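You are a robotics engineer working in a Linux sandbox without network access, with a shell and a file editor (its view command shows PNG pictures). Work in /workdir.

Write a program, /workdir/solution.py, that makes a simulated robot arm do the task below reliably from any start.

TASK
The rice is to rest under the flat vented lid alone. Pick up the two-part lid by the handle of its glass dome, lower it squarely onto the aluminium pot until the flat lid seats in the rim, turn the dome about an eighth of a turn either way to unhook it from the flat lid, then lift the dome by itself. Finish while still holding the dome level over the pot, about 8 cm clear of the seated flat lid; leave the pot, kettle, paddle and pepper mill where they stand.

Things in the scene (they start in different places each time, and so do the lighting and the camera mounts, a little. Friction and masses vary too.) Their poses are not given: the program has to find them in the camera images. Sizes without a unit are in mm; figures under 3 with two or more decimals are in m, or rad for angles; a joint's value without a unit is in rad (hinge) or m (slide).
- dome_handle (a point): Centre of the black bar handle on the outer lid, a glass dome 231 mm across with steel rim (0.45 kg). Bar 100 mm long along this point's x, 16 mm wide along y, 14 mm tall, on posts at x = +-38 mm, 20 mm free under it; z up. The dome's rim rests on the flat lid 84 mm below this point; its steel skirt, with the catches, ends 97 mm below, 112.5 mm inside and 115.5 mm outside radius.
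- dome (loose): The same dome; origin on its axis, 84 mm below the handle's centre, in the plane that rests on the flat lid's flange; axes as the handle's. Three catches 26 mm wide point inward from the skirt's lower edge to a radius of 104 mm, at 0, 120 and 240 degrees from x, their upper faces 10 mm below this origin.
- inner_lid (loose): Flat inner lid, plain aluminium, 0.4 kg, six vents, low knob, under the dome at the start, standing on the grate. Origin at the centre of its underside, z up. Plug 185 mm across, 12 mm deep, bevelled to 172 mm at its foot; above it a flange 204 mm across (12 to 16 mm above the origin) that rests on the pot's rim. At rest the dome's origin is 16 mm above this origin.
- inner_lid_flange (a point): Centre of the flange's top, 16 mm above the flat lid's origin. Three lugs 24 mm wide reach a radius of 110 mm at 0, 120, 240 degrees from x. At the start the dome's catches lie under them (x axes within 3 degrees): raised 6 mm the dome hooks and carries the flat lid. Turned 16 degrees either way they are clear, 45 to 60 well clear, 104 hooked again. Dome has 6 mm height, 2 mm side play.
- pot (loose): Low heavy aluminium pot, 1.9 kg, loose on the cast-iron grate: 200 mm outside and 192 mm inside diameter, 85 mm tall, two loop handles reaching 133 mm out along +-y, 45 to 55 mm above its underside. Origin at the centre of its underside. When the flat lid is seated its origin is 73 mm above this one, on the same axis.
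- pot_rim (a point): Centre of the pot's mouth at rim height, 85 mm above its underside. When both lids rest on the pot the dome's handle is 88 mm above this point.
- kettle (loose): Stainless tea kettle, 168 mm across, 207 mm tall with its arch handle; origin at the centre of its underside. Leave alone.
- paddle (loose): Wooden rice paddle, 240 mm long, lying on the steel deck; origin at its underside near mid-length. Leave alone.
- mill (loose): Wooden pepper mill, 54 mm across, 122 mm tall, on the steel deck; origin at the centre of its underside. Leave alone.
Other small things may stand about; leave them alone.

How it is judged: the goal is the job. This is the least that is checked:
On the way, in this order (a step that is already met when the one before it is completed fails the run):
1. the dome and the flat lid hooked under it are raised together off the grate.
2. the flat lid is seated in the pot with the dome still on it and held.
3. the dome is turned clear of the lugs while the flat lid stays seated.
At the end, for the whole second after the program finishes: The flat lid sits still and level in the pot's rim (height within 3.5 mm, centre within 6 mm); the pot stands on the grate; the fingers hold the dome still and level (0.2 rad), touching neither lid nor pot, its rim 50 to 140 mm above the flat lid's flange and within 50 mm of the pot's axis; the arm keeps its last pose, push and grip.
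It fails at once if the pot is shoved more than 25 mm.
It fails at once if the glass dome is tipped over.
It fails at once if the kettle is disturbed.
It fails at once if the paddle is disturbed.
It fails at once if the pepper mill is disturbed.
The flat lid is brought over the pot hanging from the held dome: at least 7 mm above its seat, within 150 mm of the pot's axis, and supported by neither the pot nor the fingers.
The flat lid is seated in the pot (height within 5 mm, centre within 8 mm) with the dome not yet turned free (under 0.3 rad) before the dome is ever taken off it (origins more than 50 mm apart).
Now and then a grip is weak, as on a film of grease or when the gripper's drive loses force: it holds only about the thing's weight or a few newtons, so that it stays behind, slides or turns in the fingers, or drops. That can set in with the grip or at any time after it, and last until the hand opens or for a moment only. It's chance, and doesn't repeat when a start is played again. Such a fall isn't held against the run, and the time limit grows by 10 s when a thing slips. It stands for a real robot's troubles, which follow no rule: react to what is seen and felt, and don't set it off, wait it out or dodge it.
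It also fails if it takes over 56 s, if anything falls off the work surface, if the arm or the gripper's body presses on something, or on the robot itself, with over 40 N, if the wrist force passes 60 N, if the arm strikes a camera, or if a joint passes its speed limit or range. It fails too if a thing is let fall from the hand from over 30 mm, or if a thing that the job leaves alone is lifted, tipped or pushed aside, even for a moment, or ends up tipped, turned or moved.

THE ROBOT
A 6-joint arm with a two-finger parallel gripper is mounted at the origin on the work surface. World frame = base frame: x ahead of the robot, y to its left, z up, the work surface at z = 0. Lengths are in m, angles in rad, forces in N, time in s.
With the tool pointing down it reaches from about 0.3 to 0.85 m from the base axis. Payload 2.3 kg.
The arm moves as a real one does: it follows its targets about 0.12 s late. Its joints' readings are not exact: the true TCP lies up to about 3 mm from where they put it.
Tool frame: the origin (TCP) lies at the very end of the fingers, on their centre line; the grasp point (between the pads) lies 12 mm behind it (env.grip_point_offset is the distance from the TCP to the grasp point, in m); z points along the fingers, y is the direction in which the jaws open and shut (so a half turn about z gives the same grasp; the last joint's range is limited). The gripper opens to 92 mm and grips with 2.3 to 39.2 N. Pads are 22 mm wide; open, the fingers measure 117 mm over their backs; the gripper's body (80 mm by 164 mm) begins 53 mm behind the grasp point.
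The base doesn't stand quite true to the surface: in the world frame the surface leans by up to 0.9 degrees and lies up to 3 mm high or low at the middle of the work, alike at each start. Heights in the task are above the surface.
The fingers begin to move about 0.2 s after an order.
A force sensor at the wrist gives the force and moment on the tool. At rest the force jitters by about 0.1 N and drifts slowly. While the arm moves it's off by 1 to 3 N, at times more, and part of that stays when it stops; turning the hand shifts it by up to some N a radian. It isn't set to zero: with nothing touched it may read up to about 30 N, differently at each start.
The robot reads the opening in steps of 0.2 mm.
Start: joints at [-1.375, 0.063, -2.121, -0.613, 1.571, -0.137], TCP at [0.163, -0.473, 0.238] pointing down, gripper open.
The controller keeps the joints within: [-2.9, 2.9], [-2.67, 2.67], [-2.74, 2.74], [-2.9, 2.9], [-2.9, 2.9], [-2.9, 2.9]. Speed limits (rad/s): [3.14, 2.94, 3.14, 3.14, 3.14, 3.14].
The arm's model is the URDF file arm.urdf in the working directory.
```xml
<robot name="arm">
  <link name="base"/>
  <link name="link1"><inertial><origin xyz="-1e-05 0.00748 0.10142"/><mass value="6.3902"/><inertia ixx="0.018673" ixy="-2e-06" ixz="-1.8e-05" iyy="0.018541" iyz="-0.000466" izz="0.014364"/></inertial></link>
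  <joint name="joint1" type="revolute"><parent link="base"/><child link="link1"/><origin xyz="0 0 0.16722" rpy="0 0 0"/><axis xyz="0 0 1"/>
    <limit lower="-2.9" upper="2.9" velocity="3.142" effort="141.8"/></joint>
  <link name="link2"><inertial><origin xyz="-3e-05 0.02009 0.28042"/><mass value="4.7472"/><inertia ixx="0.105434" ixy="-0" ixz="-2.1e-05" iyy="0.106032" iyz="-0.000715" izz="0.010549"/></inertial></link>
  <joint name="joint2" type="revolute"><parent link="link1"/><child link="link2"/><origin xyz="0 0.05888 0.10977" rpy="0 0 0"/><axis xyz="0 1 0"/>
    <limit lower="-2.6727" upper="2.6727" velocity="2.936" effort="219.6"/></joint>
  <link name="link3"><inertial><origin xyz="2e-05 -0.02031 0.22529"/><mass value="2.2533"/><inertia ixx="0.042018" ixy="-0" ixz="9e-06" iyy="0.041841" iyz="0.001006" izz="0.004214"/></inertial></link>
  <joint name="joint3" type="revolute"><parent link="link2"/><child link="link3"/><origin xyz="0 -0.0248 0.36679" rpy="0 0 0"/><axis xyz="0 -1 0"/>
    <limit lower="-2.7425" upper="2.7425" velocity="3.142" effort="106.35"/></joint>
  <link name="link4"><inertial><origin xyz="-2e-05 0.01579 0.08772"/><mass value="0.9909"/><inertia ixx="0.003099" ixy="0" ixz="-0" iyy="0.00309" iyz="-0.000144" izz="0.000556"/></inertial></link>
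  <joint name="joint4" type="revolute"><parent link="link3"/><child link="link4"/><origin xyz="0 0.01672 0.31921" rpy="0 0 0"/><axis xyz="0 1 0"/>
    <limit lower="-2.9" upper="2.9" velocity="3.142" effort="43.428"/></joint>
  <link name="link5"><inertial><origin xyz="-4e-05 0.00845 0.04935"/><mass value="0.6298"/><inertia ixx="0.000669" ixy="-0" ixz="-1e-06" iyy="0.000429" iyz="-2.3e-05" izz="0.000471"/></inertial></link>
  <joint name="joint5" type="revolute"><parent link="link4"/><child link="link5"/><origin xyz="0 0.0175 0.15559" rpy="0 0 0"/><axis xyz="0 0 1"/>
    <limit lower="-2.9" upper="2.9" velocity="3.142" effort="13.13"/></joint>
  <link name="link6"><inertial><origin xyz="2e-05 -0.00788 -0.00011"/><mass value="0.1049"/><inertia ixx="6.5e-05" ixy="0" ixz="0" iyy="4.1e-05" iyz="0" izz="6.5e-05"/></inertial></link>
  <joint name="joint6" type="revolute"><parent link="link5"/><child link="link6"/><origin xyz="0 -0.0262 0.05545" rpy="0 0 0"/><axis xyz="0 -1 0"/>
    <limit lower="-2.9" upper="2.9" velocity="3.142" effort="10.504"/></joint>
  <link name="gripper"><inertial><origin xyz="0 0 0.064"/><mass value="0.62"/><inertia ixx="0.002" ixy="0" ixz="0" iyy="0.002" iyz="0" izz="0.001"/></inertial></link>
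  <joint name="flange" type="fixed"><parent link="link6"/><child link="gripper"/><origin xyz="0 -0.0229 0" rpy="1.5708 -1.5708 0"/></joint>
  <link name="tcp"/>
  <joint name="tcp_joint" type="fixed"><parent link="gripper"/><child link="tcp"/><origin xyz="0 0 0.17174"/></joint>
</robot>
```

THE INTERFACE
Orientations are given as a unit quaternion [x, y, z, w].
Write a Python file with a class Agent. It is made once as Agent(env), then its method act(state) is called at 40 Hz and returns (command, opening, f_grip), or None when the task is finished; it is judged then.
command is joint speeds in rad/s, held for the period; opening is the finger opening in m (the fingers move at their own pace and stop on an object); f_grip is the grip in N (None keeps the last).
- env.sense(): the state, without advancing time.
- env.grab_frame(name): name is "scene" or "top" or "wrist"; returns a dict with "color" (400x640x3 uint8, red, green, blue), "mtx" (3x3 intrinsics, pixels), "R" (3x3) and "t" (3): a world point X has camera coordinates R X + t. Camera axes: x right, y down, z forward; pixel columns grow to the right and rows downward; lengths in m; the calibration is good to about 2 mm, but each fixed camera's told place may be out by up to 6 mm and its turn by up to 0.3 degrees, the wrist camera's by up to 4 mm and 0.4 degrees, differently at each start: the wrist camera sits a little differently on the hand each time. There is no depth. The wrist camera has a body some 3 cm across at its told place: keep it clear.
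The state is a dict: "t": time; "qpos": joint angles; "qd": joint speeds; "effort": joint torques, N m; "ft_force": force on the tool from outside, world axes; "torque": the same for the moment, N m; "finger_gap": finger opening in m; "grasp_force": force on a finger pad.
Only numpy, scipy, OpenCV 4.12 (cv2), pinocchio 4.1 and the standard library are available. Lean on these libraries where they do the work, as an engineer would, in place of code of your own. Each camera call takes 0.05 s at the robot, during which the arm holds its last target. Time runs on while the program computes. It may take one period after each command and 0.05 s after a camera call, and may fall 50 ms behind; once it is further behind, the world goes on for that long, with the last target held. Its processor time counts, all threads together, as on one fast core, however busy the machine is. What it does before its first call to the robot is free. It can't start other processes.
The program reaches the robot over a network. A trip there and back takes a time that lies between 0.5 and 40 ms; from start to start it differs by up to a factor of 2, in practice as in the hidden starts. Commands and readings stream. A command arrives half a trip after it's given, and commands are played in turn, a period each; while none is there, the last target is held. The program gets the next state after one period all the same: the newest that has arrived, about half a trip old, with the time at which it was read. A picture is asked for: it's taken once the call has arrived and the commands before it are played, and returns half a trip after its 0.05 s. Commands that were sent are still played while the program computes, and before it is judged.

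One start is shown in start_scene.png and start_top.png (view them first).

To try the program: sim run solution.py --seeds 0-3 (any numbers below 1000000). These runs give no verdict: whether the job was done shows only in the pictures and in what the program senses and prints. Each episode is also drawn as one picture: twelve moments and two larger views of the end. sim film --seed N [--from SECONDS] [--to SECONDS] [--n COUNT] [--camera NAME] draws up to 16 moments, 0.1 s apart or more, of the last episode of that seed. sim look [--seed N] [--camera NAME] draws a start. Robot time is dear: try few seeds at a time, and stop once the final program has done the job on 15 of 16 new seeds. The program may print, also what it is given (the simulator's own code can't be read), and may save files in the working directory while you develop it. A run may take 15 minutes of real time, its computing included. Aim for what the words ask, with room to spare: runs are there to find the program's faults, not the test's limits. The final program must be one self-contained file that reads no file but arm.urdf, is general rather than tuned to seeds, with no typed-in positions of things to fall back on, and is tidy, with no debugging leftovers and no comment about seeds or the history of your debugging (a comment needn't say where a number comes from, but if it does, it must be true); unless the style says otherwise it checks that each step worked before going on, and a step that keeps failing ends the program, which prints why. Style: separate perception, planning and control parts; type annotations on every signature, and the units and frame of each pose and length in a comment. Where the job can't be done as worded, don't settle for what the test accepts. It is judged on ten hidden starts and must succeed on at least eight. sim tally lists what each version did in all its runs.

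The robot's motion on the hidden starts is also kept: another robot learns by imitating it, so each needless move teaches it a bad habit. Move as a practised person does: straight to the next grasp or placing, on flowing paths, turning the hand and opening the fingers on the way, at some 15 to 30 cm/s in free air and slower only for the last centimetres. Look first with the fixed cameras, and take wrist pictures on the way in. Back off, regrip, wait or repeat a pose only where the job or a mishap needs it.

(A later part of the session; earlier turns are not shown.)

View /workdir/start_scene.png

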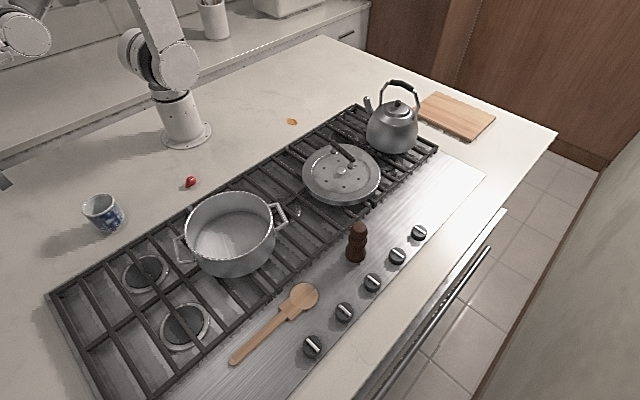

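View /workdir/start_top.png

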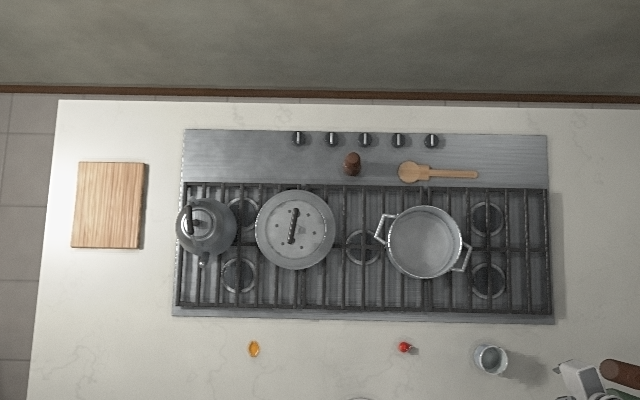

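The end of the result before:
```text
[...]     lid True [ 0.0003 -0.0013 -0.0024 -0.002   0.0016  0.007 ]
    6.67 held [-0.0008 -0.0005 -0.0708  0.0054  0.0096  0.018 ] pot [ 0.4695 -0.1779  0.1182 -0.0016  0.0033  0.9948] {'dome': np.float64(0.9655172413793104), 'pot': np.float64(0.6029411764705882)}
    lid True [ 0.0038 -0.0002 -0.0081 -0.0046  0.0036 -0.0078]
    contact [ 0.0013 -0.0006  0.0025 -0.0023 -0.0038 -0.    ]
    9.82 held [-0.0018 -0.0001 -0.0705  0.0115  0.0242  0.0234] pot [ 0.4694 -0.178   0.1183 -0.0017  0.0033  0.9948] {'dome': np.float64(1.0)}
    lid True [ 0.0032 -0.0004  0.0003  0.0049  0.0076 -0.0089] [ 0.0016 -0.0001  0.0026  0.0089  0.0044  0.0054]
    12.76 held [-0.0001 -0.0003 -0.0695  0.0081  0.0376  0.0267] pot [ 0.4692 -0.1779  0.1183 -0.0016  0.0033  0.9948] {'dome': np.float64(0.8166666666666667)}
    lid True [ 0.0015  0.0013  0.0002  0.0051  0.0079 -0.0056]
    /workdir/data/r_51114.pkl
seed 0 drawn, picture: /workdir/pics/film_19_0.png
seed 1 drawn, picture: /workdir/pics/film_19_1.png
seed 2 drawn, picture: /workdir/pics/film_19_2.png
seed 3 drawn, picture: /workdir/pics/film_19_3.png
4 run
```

View /workdir/pics/film_19_0.png

View /workdir/pics/film_19_2.png

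```bash
cd /workdir; cat > dev/plot.py <<'E'
import pickle,sys,cv2,numpy as np
def panel(t,Y,name,W=950,H=170,rng=None):
    im=np.full((H,W,3),255,np.uint8);Y=np.array(Y).reshape(len(t),-1);lo,hi=rng or (Y.min(),Y.max()+1e-6)
    X=(t-t[0])/(t[-1]-t[0])*(W-1)
    for k in range(int(t[0])+1,int(t[-1])+1):
        x=int((k-t[0])/(t[-1]-t[0])*(W-1));cv2.line(im,(x,0),(x,H),(220,)*3);cv2.putText(im,str(k),(x,H-3),0,.35,(0,0,0))
    for y,c in zip(Y.T,[(0,0,255),(0,160,0),(255,0,0)]): cv2.polylines(im,[np.c_[X,H-5-(y-lo)/(hi-lo)*(H-10)].astype(np.int32)],False,c)
    cv2.putText(im,f'{name} {lo:.3f}..{hi:.3f}',(3,12),0,.45,(0,0,0));im[-1]=0;return im
cols=[]
for n in sys.argv[1:]:
    r=pickle.load(open(f'data/r_{n}.pkl','rb'));L=r['log'];t=np.array([l[0]['t'] for l in L]);g=lambda k:np.array([l[0][k] for l in L]);P=np.array([l[2] for l in L])
    F=g('ft_force');T=g('torque')
    cols.append(np.vstack([panel(t,P[:,2],n+' z'),panel(t,np.linalg.norm(np.gradient(P[:,:3],t,axis=0),axis=1),'v'),panel(t,F-F[0],'F',H=300),panel(t,T-T[0],'T'),panel(t,g('finger_gap'),'gap',H=90,rng=(0,.03)),panel(t,g('grasp_force'),'grip',H=90)]))
if len(cols)>2:
    if len(cols)%2: cols.append(cols[0]*0)
    im=np.vstack([np.hstack(cols[i:i+2]) for i in range(0,len(cols),2)])
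else: im=np.hstack(cols)
cv2.imwrite('pics/plot.png',im)
E
cat > dev/fr.py <<'E'
import pickle,sys,cv2,numpy as np
ims=[]
for n in sys.argv[1:]:
    n,*k=n.split(':');fr=pickle.load(open(f'data/r_{n}.pkl','rb'))['fr']
    for i in ([int(a) for a in k[0].split(',')] if k else range(len(fr))):
        im=fr[i]['color'][...,::-1].copy();cv2.putText(im,f"{n}:{i} t={fr[i]['st']['t']:.2f}",(5,390),0,.6,(0,0,255),2);ims.append(im)
while len(ims)%3: ims.append(ims[0]*0)
cv2.imwrite('pics/fr.png',np.vstack([np.hstack(ims[i:i+3]) for i in range(0,len(ims),3)]))
E
python dev/plot.py 31134 15573 25833 51114; python dev/fr.py 31134:4,5,7 25833:4,5,7 51114:5,6,7
```

View /workdir/pics/plot.png

View /workdir/pics/fr.png

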